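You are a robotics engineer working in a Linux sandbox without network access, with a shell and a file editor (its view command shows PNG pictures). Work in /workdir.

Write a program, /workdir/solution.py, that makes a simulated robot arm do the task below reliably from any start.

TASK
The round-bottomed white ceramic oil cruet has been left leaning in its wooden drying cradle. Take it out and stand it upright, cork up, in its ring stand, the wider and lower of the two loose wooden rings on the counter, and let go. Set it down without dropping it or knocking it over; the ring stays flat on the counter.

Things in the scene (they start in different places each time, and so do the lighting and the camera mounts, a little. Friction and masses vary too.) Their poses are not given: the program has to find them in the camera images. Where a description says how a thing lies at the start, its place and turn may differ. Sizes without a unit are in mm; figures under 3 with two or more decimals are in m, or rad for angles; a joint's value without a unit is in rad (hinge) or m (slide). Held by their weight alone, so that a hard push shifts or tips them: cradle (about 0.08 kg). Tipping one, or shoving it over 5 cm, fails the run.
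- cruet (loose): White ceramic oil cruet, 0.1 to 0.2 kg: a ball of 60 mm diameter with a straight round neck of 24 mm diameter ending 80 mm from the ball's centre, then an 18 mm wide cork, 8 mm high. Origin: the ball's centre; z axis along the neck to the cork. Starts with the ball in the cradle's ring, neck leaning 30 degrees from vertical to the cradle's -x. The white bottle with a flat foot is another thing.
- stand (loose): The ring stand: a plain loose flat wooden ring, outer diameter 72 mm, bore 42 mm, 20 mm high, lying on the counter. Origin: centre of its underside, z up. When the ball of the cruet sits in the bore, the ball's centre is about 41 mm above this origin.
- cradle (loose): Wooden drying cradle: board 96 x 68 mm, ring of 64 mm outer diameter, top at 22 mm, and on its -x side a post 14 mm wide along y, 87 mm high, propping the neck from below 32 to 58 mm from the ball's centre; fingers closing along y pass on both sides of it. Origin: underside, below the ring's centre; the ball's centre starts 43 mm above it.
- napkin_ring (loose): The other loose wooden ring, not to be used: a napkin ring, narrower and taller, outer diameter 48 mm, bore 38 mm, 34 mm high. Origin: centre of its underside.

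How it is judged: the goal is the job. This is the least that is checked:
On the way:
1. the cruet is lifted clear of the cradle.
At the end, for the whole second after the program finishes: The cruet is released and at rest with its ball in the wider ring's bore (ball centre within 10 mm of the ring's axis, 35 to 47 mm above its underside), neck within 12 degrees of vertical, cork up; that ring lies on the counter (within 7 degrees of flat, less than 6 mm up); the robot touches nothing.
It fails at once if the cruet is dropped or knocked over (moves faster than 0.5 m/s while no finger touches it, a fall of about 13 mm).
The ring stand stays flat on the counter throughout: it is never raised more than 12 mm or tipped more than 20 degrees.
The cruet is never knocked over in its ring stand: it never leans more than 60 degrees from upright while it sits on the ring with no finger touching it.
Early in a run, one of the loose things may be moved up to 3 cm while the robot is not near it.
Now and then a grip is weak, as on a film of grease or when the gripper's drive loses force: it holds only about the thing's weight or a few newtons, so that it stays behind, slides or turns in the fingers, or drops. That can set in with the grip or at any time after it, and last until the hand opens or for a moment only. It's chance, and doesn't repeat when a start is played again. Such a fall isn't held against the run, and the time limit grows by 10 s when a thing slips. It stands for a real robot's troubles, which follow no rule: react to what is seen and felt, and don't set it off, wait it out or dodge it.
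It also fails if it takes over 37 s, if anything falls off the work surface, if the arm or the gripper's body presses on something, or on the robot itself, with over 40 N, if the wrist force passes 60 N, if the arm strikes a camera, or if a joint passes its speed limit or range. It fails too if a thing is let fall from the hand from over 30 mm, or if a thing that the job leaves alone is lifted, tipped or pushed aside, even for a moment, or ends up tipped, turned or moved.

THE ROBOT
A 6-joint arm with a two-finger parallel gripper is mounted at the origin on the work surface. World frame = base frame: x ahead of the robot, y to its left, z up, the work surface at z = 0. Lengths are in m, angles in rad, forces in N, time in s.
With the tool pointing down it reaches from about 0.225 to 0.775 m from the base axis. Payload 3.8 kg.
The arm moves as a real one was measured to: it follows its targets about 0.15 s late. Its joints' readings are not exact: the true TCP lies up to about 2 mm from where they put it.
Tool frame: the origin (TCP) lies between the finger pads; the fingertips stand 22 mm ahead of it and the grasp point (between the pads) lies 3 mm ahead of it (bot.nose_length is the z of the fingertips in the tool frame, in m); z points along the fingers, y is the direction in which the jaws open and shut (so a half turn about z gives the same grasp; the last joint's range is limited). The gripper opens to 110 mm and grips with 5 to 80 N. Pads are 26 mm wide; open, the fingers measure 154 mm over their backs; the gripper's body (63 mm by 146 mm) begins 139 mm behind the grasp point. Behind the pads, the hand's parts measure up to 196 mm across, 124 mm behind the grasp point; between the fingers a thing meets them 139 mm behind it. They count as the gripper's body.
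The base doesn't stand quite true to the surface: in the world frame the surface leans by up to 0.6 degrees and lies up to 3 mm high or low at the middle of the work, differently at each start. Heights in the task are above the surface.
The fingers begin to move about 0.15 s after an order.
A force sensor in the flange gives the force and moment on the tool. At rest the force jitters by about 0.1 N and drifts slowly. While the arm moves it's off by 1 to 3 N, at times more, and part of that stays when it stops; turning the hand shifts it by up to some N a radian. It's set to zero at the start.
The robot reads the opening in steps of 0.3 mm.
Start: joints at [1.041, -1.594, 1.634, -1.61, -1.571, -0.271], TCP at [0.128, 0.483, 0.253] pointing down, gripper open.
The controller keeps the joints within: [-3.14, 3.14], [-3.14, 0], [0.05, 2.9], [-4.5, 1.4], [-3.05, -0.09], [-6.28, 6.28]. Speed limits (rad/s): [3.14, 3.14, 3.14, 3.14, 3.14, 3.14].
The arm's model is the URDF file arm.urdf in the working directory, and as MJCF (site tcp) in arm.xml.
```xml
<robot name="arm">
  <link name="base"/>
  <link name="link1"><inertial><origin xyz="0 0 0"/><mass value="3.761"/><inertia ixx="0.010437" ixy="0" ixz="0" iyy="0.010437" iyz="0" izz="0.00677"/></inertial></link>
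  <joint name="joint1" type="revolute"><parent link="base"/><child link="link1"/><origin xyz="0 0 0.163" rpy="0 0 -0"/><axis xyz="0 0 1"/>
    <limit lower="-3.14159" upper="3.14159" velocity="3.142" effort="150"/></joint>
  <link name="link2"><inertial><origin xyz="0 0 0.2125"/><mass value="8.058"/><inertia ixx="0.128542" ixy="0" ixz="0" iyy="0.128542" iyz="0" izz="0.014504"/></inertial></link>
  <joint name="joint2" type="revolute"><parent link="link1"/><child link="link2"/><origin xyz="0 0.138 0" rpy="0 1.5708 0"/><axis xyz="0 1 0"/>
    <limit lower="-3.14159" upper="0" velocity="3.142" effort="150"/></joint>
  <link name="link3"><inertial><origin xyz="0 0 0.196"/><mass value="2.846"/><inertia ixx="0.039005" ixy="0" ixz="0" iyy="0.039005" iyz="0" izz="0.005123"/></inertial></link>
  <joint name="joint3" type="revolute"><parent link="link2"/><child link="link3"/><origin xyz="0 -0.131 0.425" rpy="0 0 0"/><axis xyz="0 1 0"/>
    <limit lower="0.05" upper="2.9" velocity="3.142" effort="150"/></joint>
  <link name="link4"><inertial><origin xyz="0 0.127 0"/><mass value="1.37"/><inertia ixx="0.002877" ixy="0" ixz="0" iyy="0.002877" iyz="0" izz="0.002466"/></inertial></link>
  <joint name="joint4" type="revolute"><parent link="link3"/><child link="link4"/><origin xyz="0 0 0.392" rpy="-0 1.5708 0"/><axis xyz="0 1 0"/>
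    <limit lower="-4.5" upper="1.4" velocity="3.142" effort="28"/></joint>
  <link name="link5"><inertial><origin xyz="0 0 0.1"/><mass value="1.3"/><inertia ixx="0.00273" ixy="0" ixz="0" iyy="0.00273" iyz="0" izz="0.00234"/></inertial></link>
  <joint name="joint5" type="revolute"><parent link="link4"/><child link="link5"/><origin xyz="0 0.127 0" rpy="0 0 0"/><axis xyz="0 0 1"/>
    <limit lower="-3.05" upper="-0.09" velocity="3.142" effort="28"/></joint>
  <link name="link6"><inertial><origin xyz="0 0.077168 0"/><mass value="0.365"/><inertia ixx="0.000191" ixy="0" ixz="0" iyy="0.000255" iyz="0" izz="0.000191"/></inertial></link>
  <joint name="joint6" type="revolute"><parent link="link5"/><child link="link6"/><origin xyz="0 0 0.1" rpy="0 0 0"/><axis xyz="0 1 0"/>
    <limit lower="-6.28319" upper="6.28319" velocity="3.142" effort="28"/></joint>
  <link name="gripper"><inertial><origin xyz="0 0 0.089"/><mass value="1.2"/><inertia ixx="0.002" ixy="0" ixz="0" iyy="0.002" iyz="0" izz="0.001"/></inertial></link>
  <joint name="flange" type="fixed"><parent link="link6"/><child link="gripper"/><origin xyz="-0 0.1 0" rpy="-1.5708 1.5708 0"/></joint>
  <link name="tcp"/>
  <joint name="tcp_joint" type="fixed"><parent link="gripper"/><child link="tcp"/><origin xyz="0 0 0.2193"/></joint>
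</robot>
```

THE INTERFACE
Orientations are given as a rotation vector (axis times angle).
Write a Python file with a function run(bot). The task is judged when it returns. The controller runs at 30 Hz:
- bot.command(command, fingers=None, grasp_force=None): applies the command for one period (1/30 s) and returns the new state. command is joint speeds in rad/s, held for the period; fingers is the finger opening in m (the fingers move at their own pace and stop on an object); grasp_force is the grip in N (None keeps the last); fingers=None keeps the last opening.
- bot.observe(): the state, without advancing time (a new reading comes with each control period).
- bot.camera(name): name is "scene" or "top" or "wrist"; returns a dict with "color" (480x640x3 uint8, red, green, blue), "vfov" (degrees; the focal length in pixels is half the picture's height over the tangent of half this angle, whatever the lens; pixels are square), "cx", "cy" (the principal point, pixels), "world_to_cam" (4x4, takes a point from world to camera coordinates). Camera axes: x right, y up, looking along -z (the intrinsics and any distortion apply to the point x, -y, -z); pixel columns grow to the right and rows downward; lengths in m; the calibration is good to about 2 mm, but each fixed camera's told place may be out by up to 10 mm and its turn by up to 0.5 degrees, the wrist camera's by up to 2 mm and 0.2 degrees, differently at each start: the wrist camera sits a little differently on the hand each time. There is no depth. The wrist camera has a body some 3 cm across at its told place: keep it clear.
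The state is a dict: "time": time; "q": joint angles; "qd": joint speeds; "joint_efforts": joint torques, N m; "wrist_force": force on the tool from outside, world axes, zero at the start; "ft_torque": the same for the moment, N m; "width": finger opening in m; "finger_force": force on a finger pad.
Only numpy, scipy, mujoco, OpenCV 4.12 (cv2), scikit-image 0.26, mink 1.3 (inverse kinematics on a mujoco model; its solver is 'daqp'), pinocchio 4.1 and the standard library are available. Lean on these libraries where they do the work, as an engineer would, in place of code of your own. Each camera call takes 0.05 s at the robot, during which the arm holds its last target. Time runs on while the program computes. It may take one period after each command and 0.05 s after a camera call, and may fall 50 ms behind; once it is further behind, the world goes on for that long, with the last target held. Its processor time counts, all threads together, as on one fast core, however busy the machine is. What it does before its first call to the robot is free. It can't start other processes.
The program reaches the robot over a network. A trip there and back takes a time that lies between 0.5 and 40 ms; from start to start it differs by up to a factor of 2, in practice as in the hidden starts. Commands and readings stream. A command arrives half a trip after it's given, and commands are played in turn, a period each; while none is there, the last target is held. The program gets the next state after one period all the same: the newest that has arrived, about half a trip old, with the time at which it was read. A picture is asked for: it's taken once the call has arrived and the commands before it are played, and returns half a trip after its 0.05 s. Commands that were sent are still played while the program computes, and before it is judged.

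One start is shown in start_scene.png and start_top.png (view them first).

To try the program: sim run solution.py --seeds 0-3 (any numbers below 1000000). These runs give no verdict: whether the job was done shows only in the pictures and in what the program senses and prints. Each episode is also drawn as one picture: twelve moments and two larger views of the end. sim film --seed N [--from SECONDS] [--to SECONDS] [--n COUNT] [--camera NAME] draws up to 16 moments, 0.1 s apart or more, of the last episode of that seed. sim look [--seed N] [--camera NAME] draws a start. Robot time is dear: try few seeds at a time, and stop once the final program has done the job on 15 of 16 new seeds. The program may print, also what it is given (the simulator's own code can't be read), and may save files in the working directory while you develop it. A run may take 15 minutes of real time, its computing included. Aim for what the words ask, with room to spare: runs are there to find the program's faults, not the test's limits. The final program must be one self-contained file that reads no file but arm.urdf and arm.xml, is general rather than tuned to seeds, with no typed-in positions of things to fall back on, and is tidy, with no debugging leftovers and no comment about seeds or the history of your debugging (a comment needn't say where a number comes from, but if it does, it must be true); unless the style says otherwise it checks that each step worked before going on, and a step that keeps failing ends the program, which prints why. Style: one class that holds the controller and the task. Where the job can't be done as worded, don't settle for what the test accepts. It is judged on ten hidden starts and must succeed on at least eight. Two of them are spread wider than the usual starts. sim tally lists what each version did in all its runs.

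View /workdir/start_scene.png

View /workdir/start_top.png

```bash
cd /workdir; ls -la; cat arm.xml; sim --help; nproc
```

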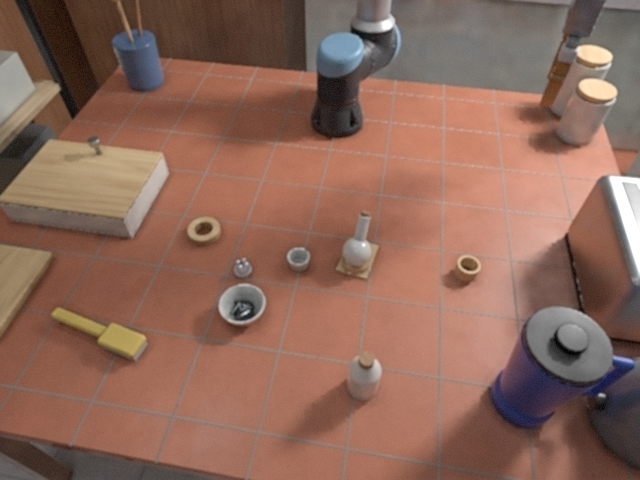

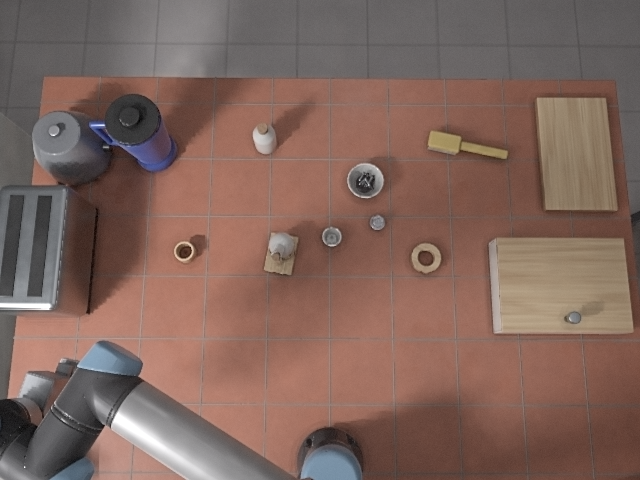

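```text
total 808
drwxr-xr-x  3 agent agent   4096 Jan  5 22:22 .
drwxr-xr-x 23 root  root    4096 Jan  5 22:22 ..
-rw-r--r--  1 agent agent   2853 Jan  1  1970 arm.urdf
-rw-r--r--  1 agent agent   1907 Jan  1  1970 arm.xml
drwxr-xr-x  2 agent agent   4096 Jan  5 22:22 pics
-rw-r--r--  1 agent agent 417832 Jan  1  1970 start_scene.png
-rw-r--r--  1 agent agent 382615 Jan  1  1970 start_top.png
<mujoco model="arm">
  <compiler angle="radian" eulerseq="XYZ"/>
  <worldbody>
    <body name="link1" pos="0 0 0.163" euler="0 0 -0">
      <joint name="joint1" axis="0 0 1" range="-3.14159 3.14159" armature="2.93"/>
      <inertial pos="0 0 0" mass="3.761" fullinertia="0.010437 0.010437 0.00677 0 0 0"/>
      <body name="link2" pos="0 0.138 0" euler="0 1.5708 0">
        <joint name="joint2" axis="0 1 0" range="-3.14159 0" armature="2.94"/>
        <inertial pos="0 0 0.2125" mass="8.058" fullinertia="0.128542 0.128542 0.014504 0 0 0"/>
        <body name="link3" pos="0 -0.131 0.425" euler="0 0 0">
          <joint name="joint3" axis="0 1 0" range="0.05 2.9" armature="2.6"/>
          <inertial pos="0 0 0.196" mass="2.846" fullinertia="0.039005 0.039005 0.005123 0 0 0"/>
          <body name="link4" pos="0 0 0.392" euler="-0 1.5708 0">
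            <joint name="joint4" axis="0 1 0" range="-4.5 1.4" armature="0.307"/>
            <inertial pos="0 0.127 0" mass="1.37" fullinertia="0.002877 0.002877 0.002466 0 0 0"/>
            <body name="link5" pos="0 0.127 0" euler="0 0 0">
              <joint name="joint5" axis="0 0 1" range="-3.05 -0.09" armature="0.302"/>
              <inertial pos="0 0 0.1" mass="1.3" fullinertia="0.00273 0.00273 0.00234 0 0 0"/>
              <body name="link6" pos="0 0 0.1" euler="0 0 0">
                <joint name="joint6" axis="0 1 0" range="-6.28319 6.28319" armature="0.292"/>
                <inertial pos="0 0.077168 0" mass="0.365" fullinertia="0.000191 0.000255 0.000191 0 0 0"/>
                <body name="gripper" pos="-0 0.1 0" euler="-1.5708 1.5708 0">
                  <inertial pos="0 0 0.089" mass="1.2" diaginertia="0.002 0.002 0.001"/>
                  <site name="tcp" pos="0 0 0.2193"/>
                </body>
              </body>
            </body>
          </body>
        </body>
      </body>
    </body>
  </worldbody>
</mujoco>usage: sim [-h] {run,look,film,tally} ...

positional arguments:
  {run,look,film,tally}

options:
  -h, --help            show this help message and exit
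4
```

```bash
cd /workdir; sim run --help; sim look --help; sim film --help; for s in 1 2 3 4 5 6; do sim look --seed $s --camera top; done; sim look --seed 1 --camera wrist; ls pics
```

```text
usage: sim run [-h] [--seeds SEEDS] [--film] program

positional arguments:
  program

options:
  -h, --help     show this help message and exit
  --seeds SEEDS
  --film
usage: sim look [-h] [--seed SEED] [--camera CAMERA]

options:
  -h, --help       show this help message and exit
  --seed SEED
  --camera CAMERA
usage: sim film [-h] [--seed SEED] [--from START] [--to STOP] [--n N]
                [--camera CAMERA]

options:
  -h, --help       show this help message and exit
  --seed SEED
  --from START
  --to STOP
  --n N
  --camera CAMERA
picture: /workdir/pics/look_1.png
picture: /workdir/pics/look_2.png
picture: /workdir/pics/look_3.png
picture: /workdir/pics/look_4.png
picture: /workdir/pics/look_5.png
picture: /workdir/pics/look_6.png
picture: /workdir/pics/look_7.png
look_1.png
look_2.png
look_3.png
look_4.png
look_5.png
look_6.png
look_7.png
```

```bash
cd /workdir; python -c "
import cv2,numpy as np
I=[cv2.imread(f'pics/look_{i}.png') for i in range(1,8)]
print([i.shape for i in I])
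cv2.imwrite('m.png',np.vstack([np.hstack(I[:3]),np.hstack(I[3:6])]))"
```

View /workdir/m.png

View /workdir/pics/look_7.png

```text
[(480, 640, 3), (480, 640, 3), (480, 640, 3), (480, 640, 3), (480, 640, 3), (480, 640, 3), (480, 640, 3)]
```

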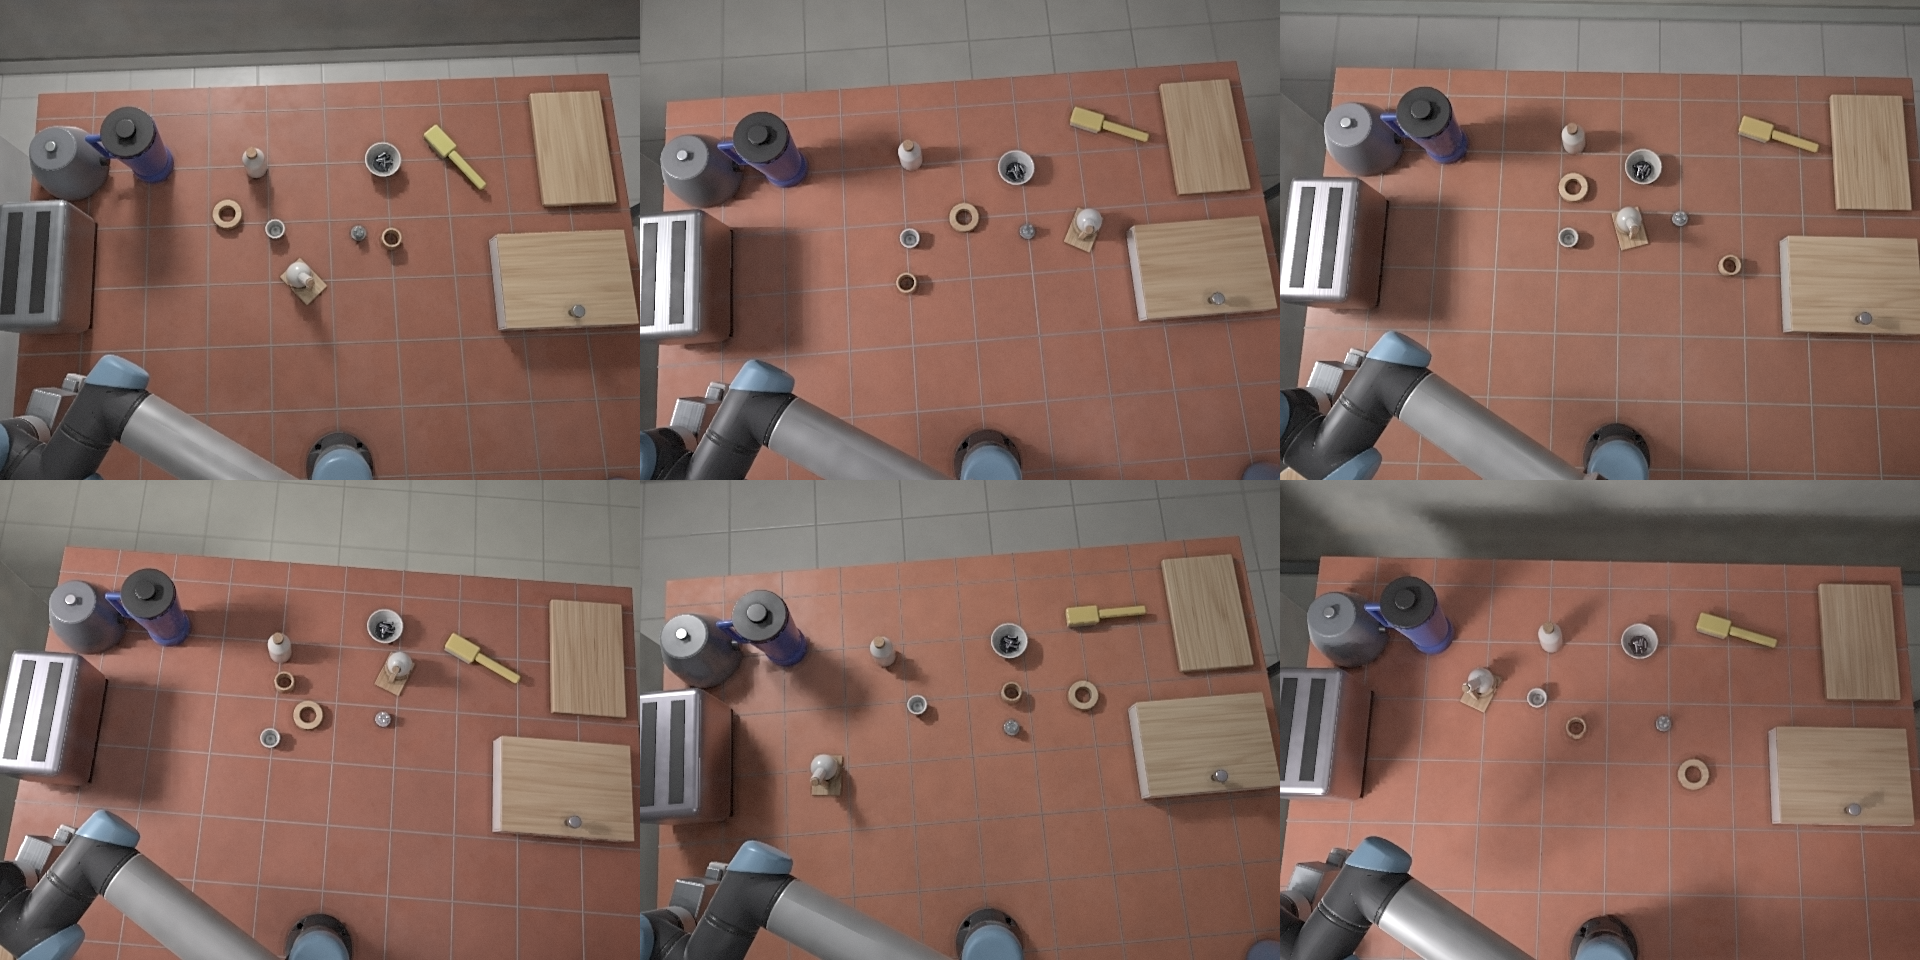

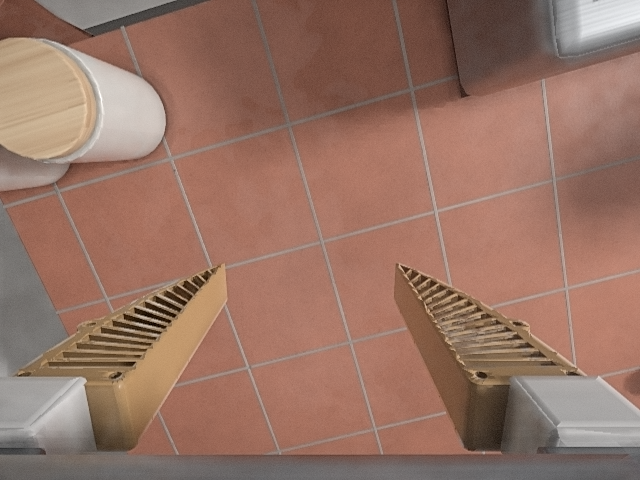

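```bash
cd /workdir; mkdir -p data; cat > grab.py <<'E'
import numpy as np, pickle, time, os
def run(bot):
    s=bot.observe(); d={'s':s}
    for n in ('top','scene','wrist'):
        d[n]=bot.camera(n)
        print(n,{k:v for k,v in d[n].items() if k!='color'}, np.linalg.inv(d[n]['world_to_cam']).round(3))
    print(s,bot.nose_length,[a for a in dir(bot) if a[0]!='_'])
    pickle.dump(d,open(f'data/start_{time.time():.3f}.pkl','wb'))
E
sim run grab.py --seeds 1; ls data pics; sim tally
```

```text
seed 1: ran (1.48 s)
  peaks (forces smoothed over 0.04 s; joint_speed as a share of its limit): {'wrist_N': 0.02, 'joint_speed': 0.0}
  printed:
    top {'vfov': 44.40306804967169, 'cx': 319.64771701963014, 'cy': 235.23503472290864, 'world_to_cam': array([[-0.03591881, -0.99928794, -0.01155242,  0.05921113],
           [ 0.97544231, -0.03757067,  0.21702707, -0.51474959],
           [-0.21730656, -0.00347336,  0.97609723, -1.33069923],
           [ 0.        ,  0.        ,  0.        ,  1.        ]])} [[-0.036  0.975 -0.217  0.215]
     [-0.999 -0.038 -0.003  0.035]
     [-0.012  0.217  0.976  1.411]
     [ 0.     0.     0.     1.   ]]
    scene {'vfov': 54.01542744082992, 'cx': 320.94474184364867, 'cy': 238.98034884127108, 'world_to_cam': array([[-0.14706077,  0.98908644,  0.00900853,  0.03196693],
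           [-0.7682599 , -0.11995457,  0.62879856,  0.37315606],
           [ 0.62301674,  0.08555071,  0.77751605, -1.33949714],
           [ 0.        ,  0.        ,  0.        ,  1.        ]])} [[-0.147 -0.768  0.623  1.126]
     [ 0.989 -0.12   0.086  0.128]
     [ 0.009  0.629  0.778  0.807]
     [ 0.     0.     0.     1.   ]]
    wrist {'vfov': 67.5503835374193, 'cx': 322.37694697638756, 'cy': 240.19922875667032, 'world_to_cam': array([[ 9.66815152e-01, -2.55476371e-01,  5.34445243e-04,
            -6.28690150e-03],
           [ 2.47254735e-01,  9.35170954e-01, -2.53614635e-01,
            -4.49152175e-01],
           [ 6.42927488e-02,  2.45330616e-01,  9.67305190e-01,
            -5.85961285e-01],
           [ 0.00000000e+00,  0.00000000e+00,  0.00000000e+00,
             1.00000000e+00]])} [[ 0.967  0.247  0.064  0.155]
     [-0.255  0.935  0.245  0.562]
     [ 0.001 -0.254  0.967  0.453]
     [ 0.     0.     0.     1.   ]]
    {'time': 0.0, 'q': array([ 1.0407  , -1.594296,  1.6338  , -1.610316, -1.5708  , -0.271296]), 'qd': array([-4.41504900e-04,  3.67367948e-04, -1.57244707e-03,  2.24750717e-05,
            1.71922865e-03,  1.23389751e-03]), 'joint_efforts': array([-2.39315328e-01, -2.31207712e+01, -2.45909354e+01, -2.84045588e+00,
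           -5.96622009e-03,  5.18022222e-03]), 'wrist_force': array([0., 0., 0.]), 'ft_torque': array([0.00459234, 0.00306138, 0.00173044]), 'finger_force': 0.0, 'width': 0.11041500000000001} 0.022 ['MotionError', 'camera', 'command', 'nose_length', 'observe']
1 run
data:
start_1799187949.163.pkl

pics:
look_1.png
look_2.png
look_3.png
look_4.png
look_5.png
look_6.png
look_7.png
version 1, grab.py: 1 runs, on seeds 1; peak wrist force 0 N, highest fall 0 mm, largest shift of a thing to be left alone 0 mm
The program as it stands hasn't run.
```

```bash
cd /workdir; python -c "
import pickle,glob,mujoco,numpy as np
np.set_printoptions(precision=4,suppress=True)
d=pickle.load(open(glob.glob('data/start*')[0],'rb'))
m=mujoco.MjModel.from_xml_path('arm.xml');D=mujoco.MjData(m);D.qpos[:]=d['s']['q'];mujoco.mj_forward(m,D)
T=np.eye(4);T[:3,:3]=D.site_xmat[0].reshape(3,3);T[:3,3]=D.site_xpos[0];print(T)
print(np.linalg.inv(T)@np.linalg.inv(d['wrist']['world_to_cam']))
"; for s in 7 8 9 10 11 12; do sim look --seed $s --camera scene; done;  python -c "
import cv2,numpy as np
I=[cv2.imread(f'pics/look_{i}.png') for i in range(8,14)]
cv2.imwrite('m.png',np.vstack([np.hstack(I[:3]),np.hstack(I[3:6])]))"
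```

View /workdir/m.png

```text
[[-0.2559 -0.9667  0.      0.128 ]
 [-0.9667  0.2559  0.      0.4834]
 [-0.     -0.     -1.      0.2531]
 [ 0.      0.      0.      1.    ]]
[[-0.0005 -0.9673 -0.2536 -0.0831]
 [-1.      0.0003  0.0006 -0.0058]
 [-0.0005  0.2536 -0.9673 -0.1998]
 [ 0.      0.      0.      1.    ]]
picture: /workdir/pics/look_8.png
picture: /workdir/pics/look_9.png
picture: /workdir/pics/look_10.png
picture: /workdir/pics/look_11.png
picture: /workdir/pics/look_12.png
picture: /workdir/pics/look_13.png
```

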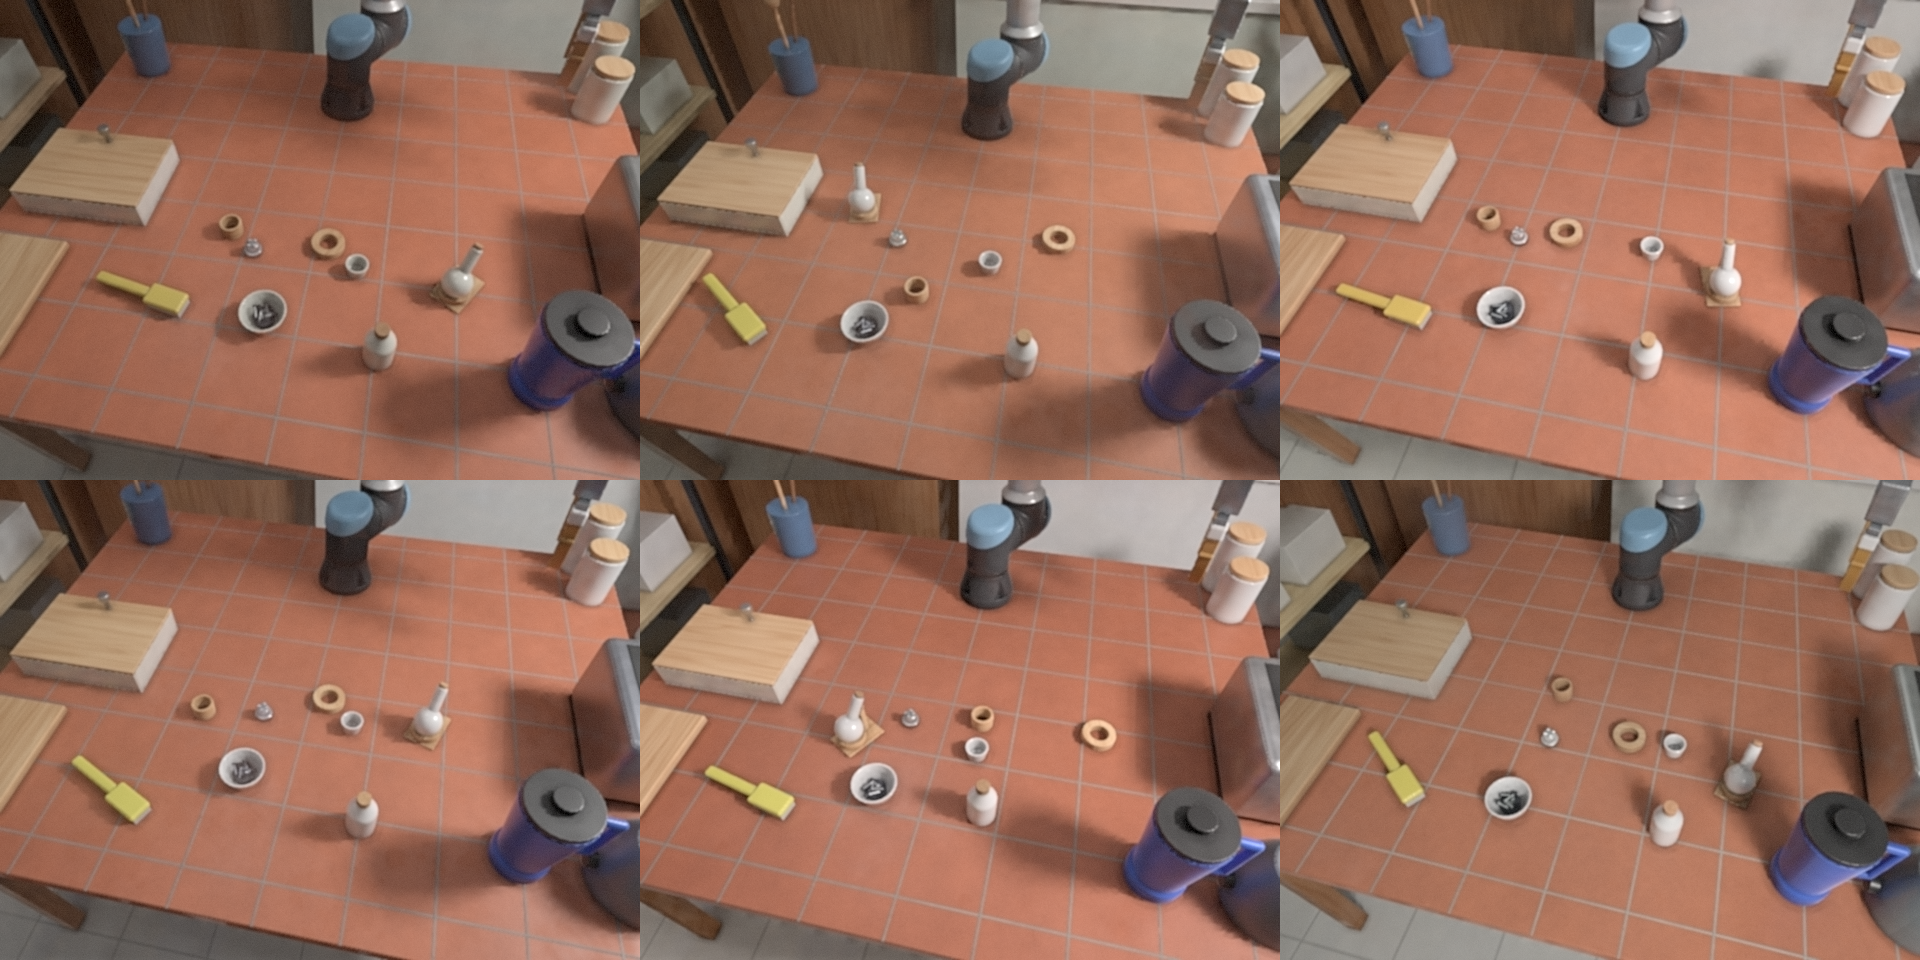

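```bash
cd /workdir; cat > grab.py <<'E'
import numpy as np, pickle, time, mujoco, mink
from scipy.spatial.transform import Rotation as Rot, Slerp
np.set_printoptions(precision=4,suppress=True)
def run(bot):
    m=mujoco.MjModel.from_xml_path('arm.xml'); c=mink.Configuration(m); task=mink.FrameTask('tcp','site',1.,.3)
    def fk(q):
        c.update(q); return c.get_transform_frame_to_world('tcp','site').as_matrix()
    def ik(T,q):
        c.update(q); task.set_target(mink.SE3.from_matrix(T))
        for i in range(3): c.integrate_inplace(mink.solve_ik(c,[task],1.,'daqp',1e-9),1.)
        return c.q.copy()
    s=bot.observe(); qt=s['q'].copy(); out=[]
    def snap(n):
        v=bot.camera(n); v['name']=n; v['T']=fk(bot.observe()['q']); out.append(v)
        if n=='wrist': print('  cam in tool',(np.linalg.inv(v['T'])@np.linalg.inv(v['world_to_cam']))[:3,3])
    snap('top');snap('scene')
    R0=np.diag([-1.,1,-1])
    for p,tilt in (((.36,.2,.22),0),((.42,0,.2),0),((.42,-.17,.2),0),((.40,-.12,.18),30),((.40,.12,.18),30)):
        T0=fk(qt); R=Rot.from_euler('y',-tilt,degrees=True).as_matrix()@R0
        sl=Slerp([0,1],Rot.from_matrix([T0[:3,:3],R])); n=36; t0=time.process_time()
        for i in range(1,n+1):
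            u=i/n;u=u**3*(10-15*u+6*u*u);T=np.eye(4);T[:3,:3]=sl(min(u,1)).as_matrix();T[:3,3]=T0[:3,3]*(1-u)+u*np.array(p)
            q=ik(T,qt); s=bot.command((q-qt)*30); qt=q
        print('cpu',time.process_time()-t0)
        e=[]
        for i in range(14):
            s=bot.command(np.zeros(6)); e.append(np.linalg.norm(fk(s['q'])[:3,3]-p)*1e3)
        print(s['time'],np.round(e,1),s['q']-qt,s['wrist_force']); snap('wrist')
    snap('top');snap('scene')
    pickle.dump(out,open(f'data/survey_{time.time():.3f}.pkl','wb'))
E
sim run grab.py --seeds 1-4; ls data pics
```

```text
seed 1: ran (10.2 s)
  peaks (forces smoothed over 0.04 s; joint_speed as a share of its limit): {'wrist_N': 2.09, 'joint_speed': 0.49}
  printed:
    cpu 0.05614163999999994
    1.7917 [7.4 4.8 3.2 2.  1.3 0.8 0.5 0.4 0.2 0.2 0.1 0.1 0.  0. ] [ 0. -0. -0.  0. -0. -0.] [-6.5571  0.8299  0.1566]
      cam in tool [-0.0831 -0.0058 -0.1998]
    cpu 0.06197098999999995
    3.525 [4.2 2.8 1.8 1.2 0.8 0.5 0.3 0.2 0.1 0.1 0.  0.  0.  0. ] [ 0. -0.  0.  0.  0.  0.] [-6.2642  0.6595  0.3425]
      cam in tool [-0.0831 -0.0058 -0.1998]
    cpu 0.056022899000000015
    5.2583 [3.4 2.2 1.5 1.  0.6 0.4 0.3 0.2 0.1 0.1 0.  0.  0.  0. ] [ 0.  0. -0. -0. -0.  0.] [-6.2474  0.7497  0.6154]
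      cam in tool [-0.0831 -0.0058 -0.1998]
    cpu 0.06155471999999995
    6.9917 [1.1 0.7 0.5 0.4 0.3 0.2 0.1 0.1 0.  0.  0.  0.  0.  0. ] [ 0.      0.     -0.      0.     -0.0001  0.    ] [-7.2542  0.36   -1.9894]
      cam in tool [-0.0831 -0.0058 -0.1998]
    cpu 0.05824641999999991
    8.7167 [4.8 3.1 2.  1.3 0.8 0.5 0.3 0.2 0.1 0.1 0.1 0.  0.  0. ] [-0.0001 -0.      0.      0.      0.     -0.0001] [-8.0789 -0.0333 -2.2075]
      cam in tool [-0.0831 -0.0058 -0.1998]
seed 2: ran (10.19 s)
  peaks (forces smoothed over 0.04 s; joint_speed as a share of its limit): {'wrist_N': 2.09, 'joint_speed': 0.49}
  printed:
    cpu 0.05916887000000004
    1.7833 [7.3 4.8 3.1 2.  1.3 0.8 0.5 0.3 0.2 0.1 0.1 0.  0.  0. ] [ 0.0001 -0.      0.     -0.     -0.     -0.0001] [-2.3552 -0.812  -0.3166]
      cam in tool [-0.0831 -0.0058 -0.1998]
    cpu 0.06245905000000007
    3.5167 [4.2 2.8 1.8 1.2 0.7 0.5 0.3 0.2 0.1 0.1 0.  0.  0.  0. ] [ 0.  0. -0.  0.  0.  0.] [-1.2907 -0.7293  0.2714]
      cam in tool [-0.0831 -0.0058 -0.1998]
    cpu 0.05811070899999993
    5.25 [3.4 2.2 1.4 0.9 0.6 0.4 0.2 0.1 0.1 0.  0.  0.  0.  0. ] [-0. -0. -0. -0. -0.  0.] [-1.9211 -0.6444  0.016 ]
      cam in tool [-0.0831 -0.0058 -0.1998]
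    cpu 0.0620754
    6.9833 [1.1 0.7 0.6 0.4 0.3 0.2 0.1 0.1 0.1 0.  0.  0.  0.  0. ] [ 0.      0.     -0.0001  0.     -0.      0.    ] [-2.0914 -1.484  -0.241 ]
      cam in tool [-0.0831 -0.0058 -0.1998]
    cpu 0.061118960000000055
    8.7083 [4.8 3.1 2.  1.3 0.8 0.5 0.3 0.2 0.1 0.1 0.  0.  0.  0. ] [-0.0001 -0.      0.      0.      0.0001 -0.0001] [-2.0165 -1.9989 -0.6905]
      cam in tool [-0.0831 -0.0058 -0.1998]
seed 3: ran (10.2 s)
  peaks (forces smoothed over 0.04 s; joint_speed as a share of its limit): {'wrist_N': 2.1, 'joint_speed': 0.49}
  printed:
    cpu 0.06090789000000002
    1.7833 [7.3 4.8 3.1 2.  1.3 0.8 0.5 0.3 0.2 0.1 0.1 0.1 0.  0. ] [ 0.     -0.     -0.      0.     -0.     -0.0001] [-0.4112 -1.848  -0.4383]
      cam in tool [-0.0831 -0.0058 -0.1998]
    cpu 0.059222050000000026
    3.5167 [4.2 2.8 1.8 1.2 0.7 0.5 0.3 0.2 0.1 0.1 0.1 0.  0.  0. ] [ 0.     -0.      0.      0.     -0.      0.0001] [-0.092  -2.1245 -0.559 ]
      cam in tool [-0.0831 -0.0058 -0.1998]
    cpu 0.05859791999999997
    5.25 [3.4 2.2 1.4 0.9 0.6 0.4 0.2 0.2 0.1 0.1 0.  0.  0.  0. ] [ 0. -0.  0. -0. -0.  0.] [ 0.0402 -1.4189 -0.9347]
      cam in tool [-0.0831 -0.0058 -0.1998]
    cpu 0.06366421
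    6.9833 [1.1 0.7 0.5 0.4 0.3 0.2 0.1 0.1 0.1 0.  0.  0.  0.  0. ] [ 0.      0.     -0.0001  0.     -0.0001  0.0001] [-0.0356 -1.8393  0.7144]
      cam in tool [-0.0831 -0.0058 -0.1998]
    cpu 0.058401049999999954
    8.7167 [4.8 3.1 2.  1.3 0.8 0.5 0.3 0.2 0.1 0.1 0.1 0.  0.  0. ] [-0.0001 -0.      0.      0.      0.     -0.0001] [-0.5623 -2.2186 -0.2169]
      cam in tool [-0.0831 -0.0058 -0.1998]
seed 4: ran (10.18 s)
  peaks (forces smoothed over 0.04 s; joint_speed as a share of its limit): {'wrist_N': 2.09, 'joint_speed': 0.49}
  printed:
    cpu 0.058237579999999955
    1.7833 [7.3 4.8 3.2 2.  1.3 0.8 0.5 0.3 0.2 0.1 0.1 0.  0.  0. ] [ 0. -0.  0. -0. -0. -0.] [-0.1535  4.9281 -0.4819]
      cam in tool [-0.0831 -0.0058 -0.1998]
    cpu 0.06300364999999997
    3.5083 [4.2 2.8 1.8 1.2 0.7 0.5 0.3 0.2 0.1 0.1 0.  0.  0.  0. ] [ 0. -0.  0.  0. -0.  0.] [1.0493 5.5744 0.3853]
      cam in tool [-0.0831 -0.0058 -0.1998]
    cpu 0.06261834
    5.2417 [3.4 2.2 1.4 0.9 0.6 0.4 0.2 0.1 0.1 0.1 0.  0.  0.  0. ] [-0.  0. -0. -0.  0.  0.] [ 0.8732  5.7522 -0.4733]
      cam in tool [-0.0831 -0.0058 -0.1998]
    cpu 0.05913085000000007
    6.975 [1.1 0.7 0.5 0.4 0.3 0.2 0.1 0.1 0.1 0.1 0.  0.  0.  0. ] [ 0.      0.     -0.0001  0.     -0.0001  0.    ] [ 0.5691  3.8068 -1.3263]
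      cam in tool [-0.0831 -0.0058 -0.1998]
    cpu 0.05780878999999994
    8.7083 [4.8 3.1 2.  1.3 0.8 0.5 0.3 0.2 0.1 0.1 0.1 0.  0.  0. ] [-0.0001 -0.      0.      0.      0.     -0.0001] [ 0.1468  4.4066 -1.718 ]
      cam in tool [-0.0831 -0.0058 -0.1998]
seed 1 drawn, picture: /workdir/pics/film_5_1.png
seed 2 drawn, picture: /workdir/pics/film_5_2.png
seed 3 drawn, picture: /workdir/pics/film_5_3.png
seed 4 drawn, picture: /workdir/pics/film_5_4.png
4 run
data:
start_1799187949.163.pkl
survey_1799188155.227.pkl
survey_1799188155.262.pkl
survey_1799188155.729.pkl
survey_1799188156.020.pkl

pics:
film_5_1.png
film_5_2.png
film_5_3.png
film_5_4.png
look_1.png
look_10.png
look_11.png
look_12.png
look_13.png
look_2.png
look_3.png
look_4.png
look_5.png
look_6.png
look_7.png
look_8.png
look_9.png
```

```bash
cd /workdir; python -c "
import pickle,glob,cv2,numpy as np
R=[]
for f in sorted(glob.glob('data/survey*'))[:3]:
    d=pickle.load(open(f,'rb')); R.append(np.hstack([d[i]['color'] for i in (3,4,5)]))
cv2.imwrite('m.png',np.vstack(R)[...,::-1])"
```

View /workdir/m.png

View /workdir/pics/film_5_2.png

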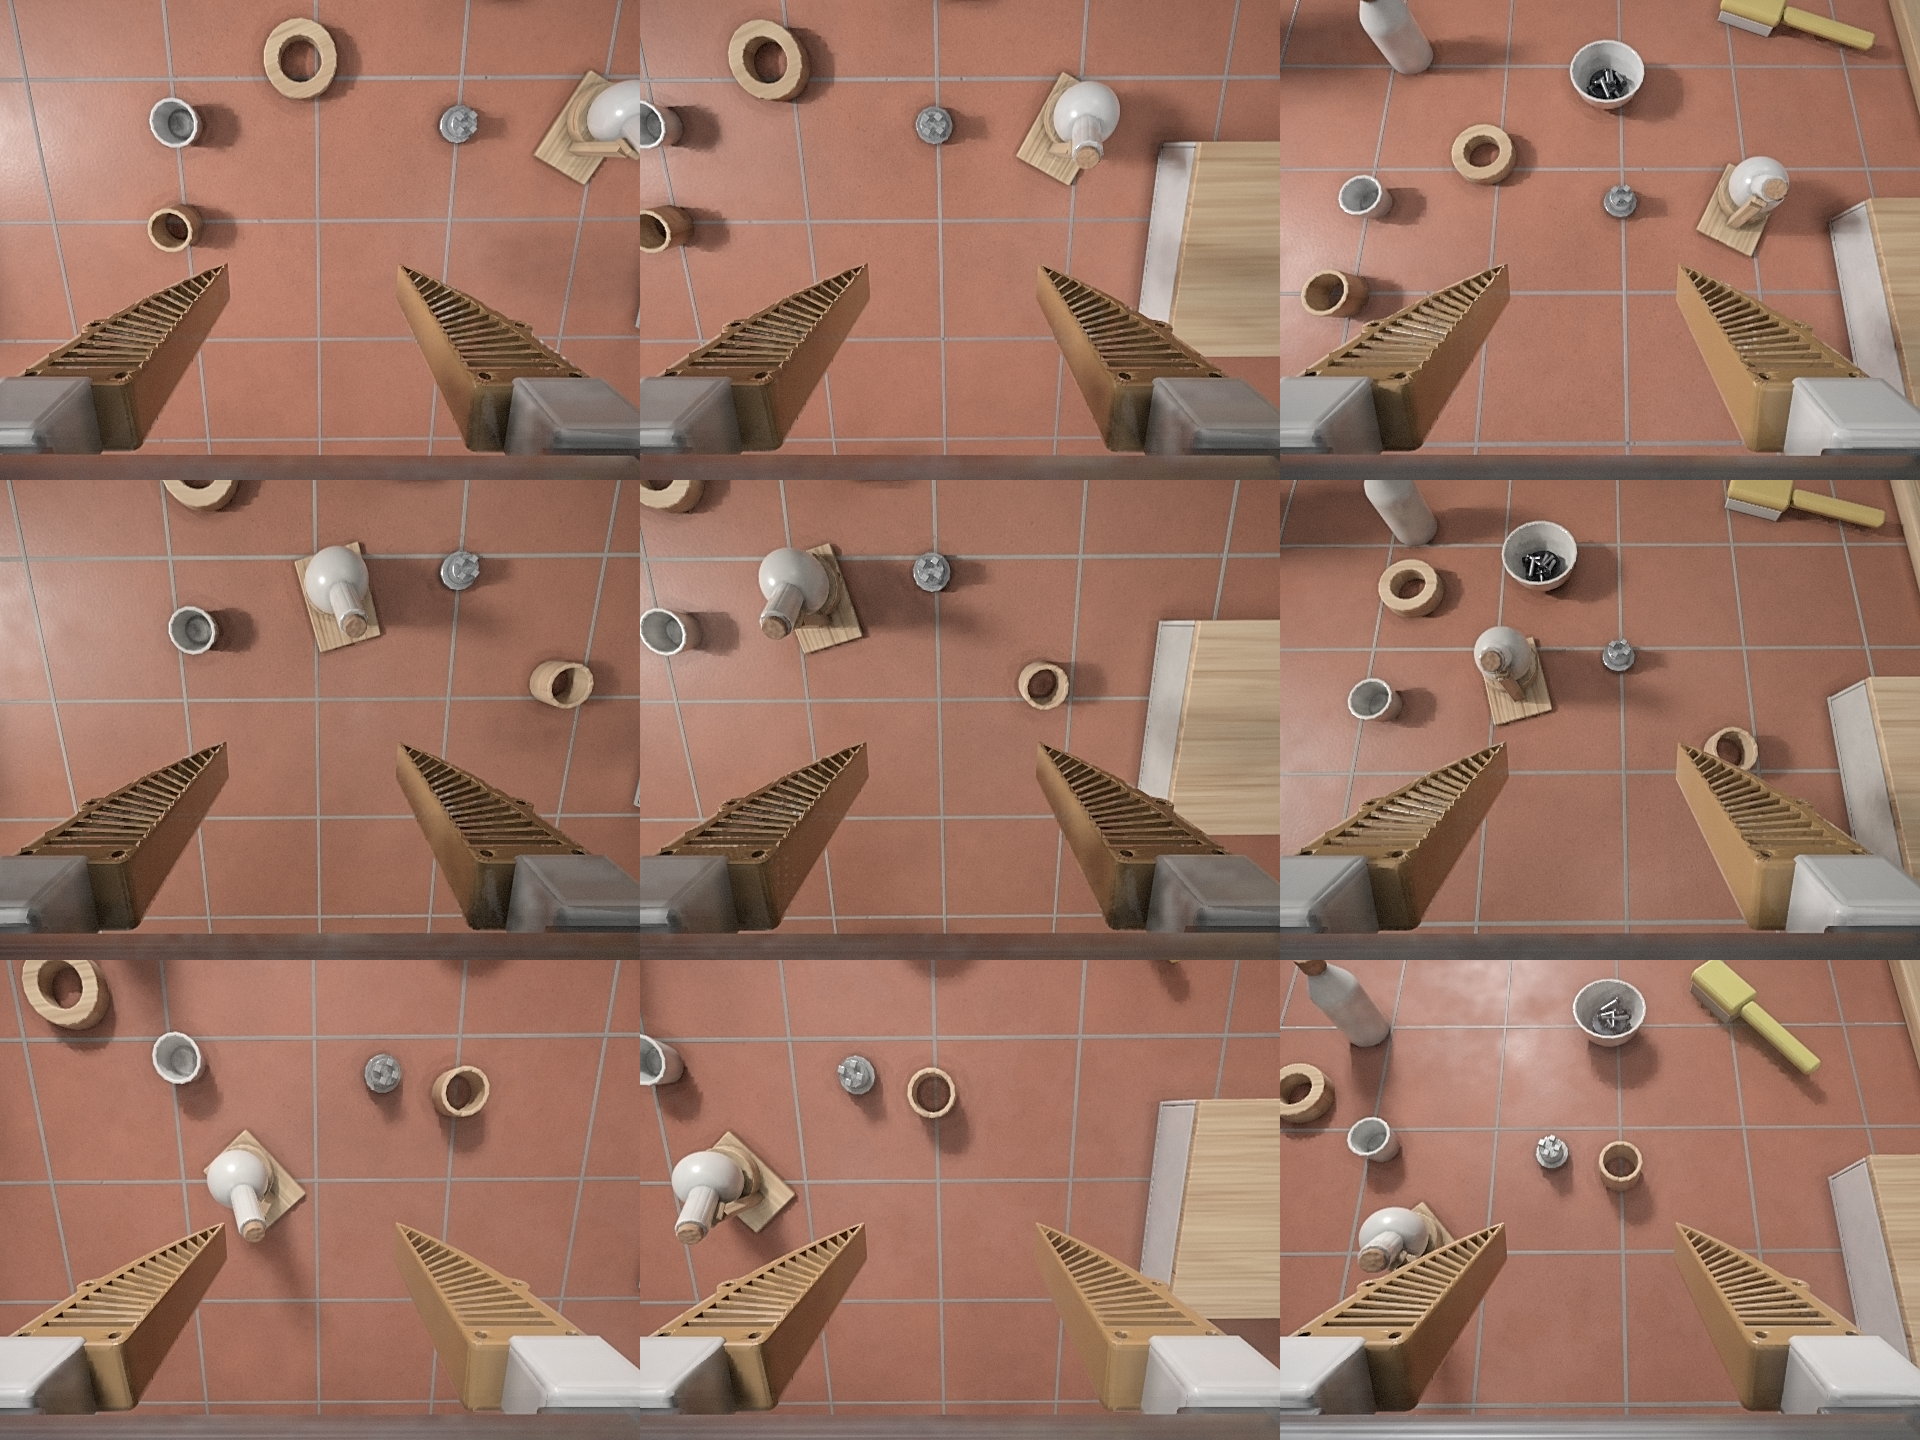

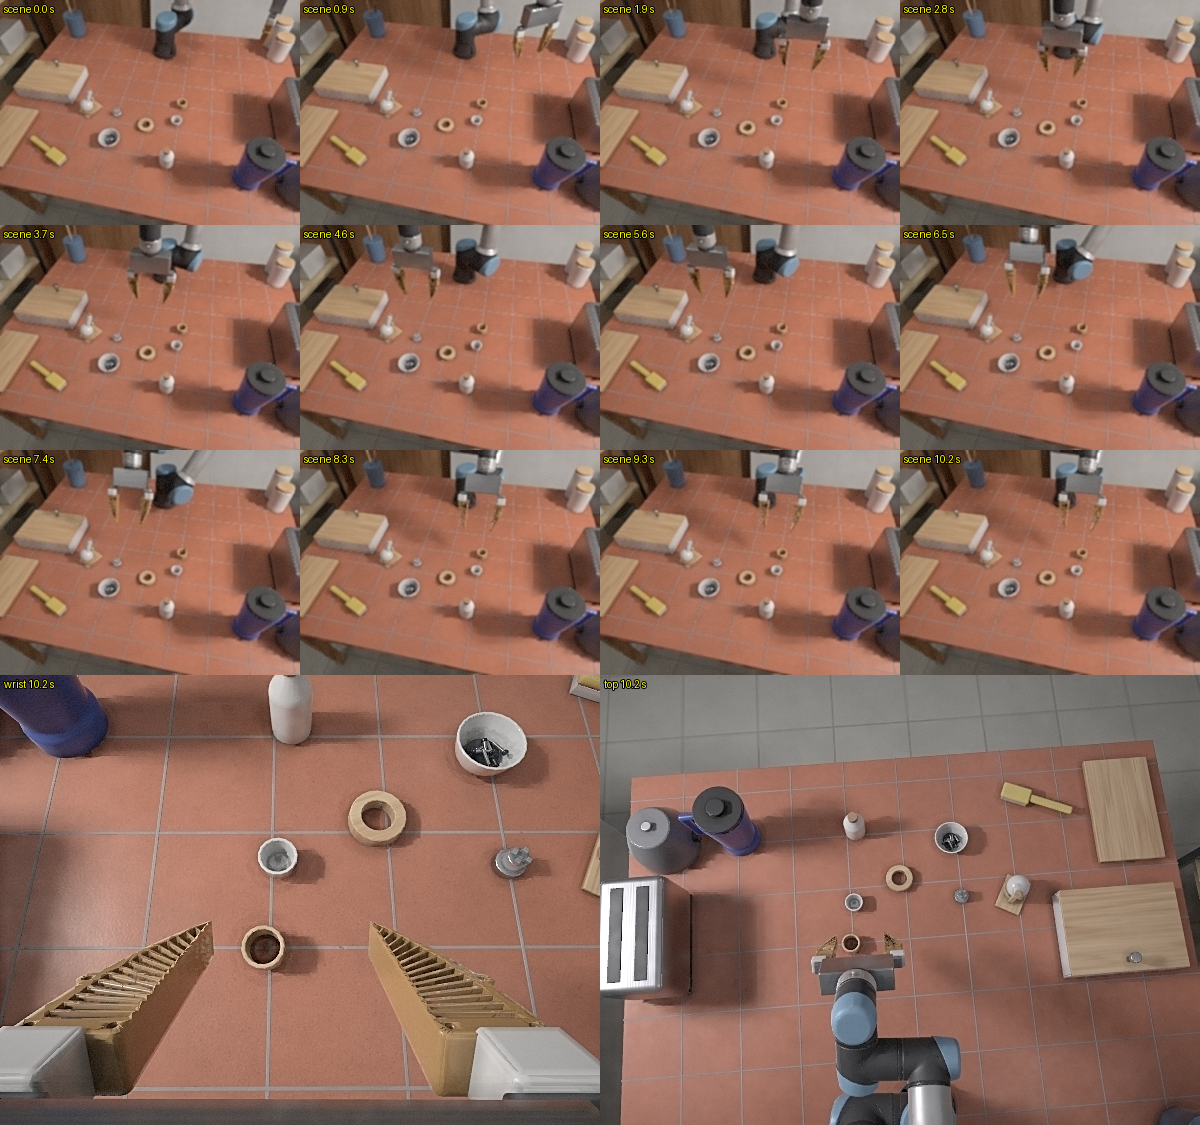

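```bash
cd /workdir; cat > col.py <<'E'
import pickle,glob,cv2,numpy as np
R=[]
fs=sorted(glob.glob('data/survey*'))
for f,i in zip(fs,(0,1,4,1)):
    d=pickle.load(open(f,'rb')); im=d[i]['color']
    x=cv2.GaussianBlur(im,(0,0),.6).astype(np.float32)+1
    r,g,b=x.transpose(2,0,1)
    sat=(r-b)/(r+b); yel=(g-b)/np.maximum(r-b,5)
    print(np.median(sat),np.median(yel))
    cm=lambda a:cv2.applyColorMap(np.uint8(np.clip(a,0,1)*255),cv2.COLORMAP_JET)
    R.append(np.hstack([im[...,::-1],cm(sat/.4),cm(yel)])[60:420])
cv2.imwrite('m.png',np.vstack(R))
E
python col.py
```

View /workdir/m.png

```text
0.20754717 0.22857143
0.28767124 0.30851063
0.25 0.25373134
0.2932331 0.24358974
```

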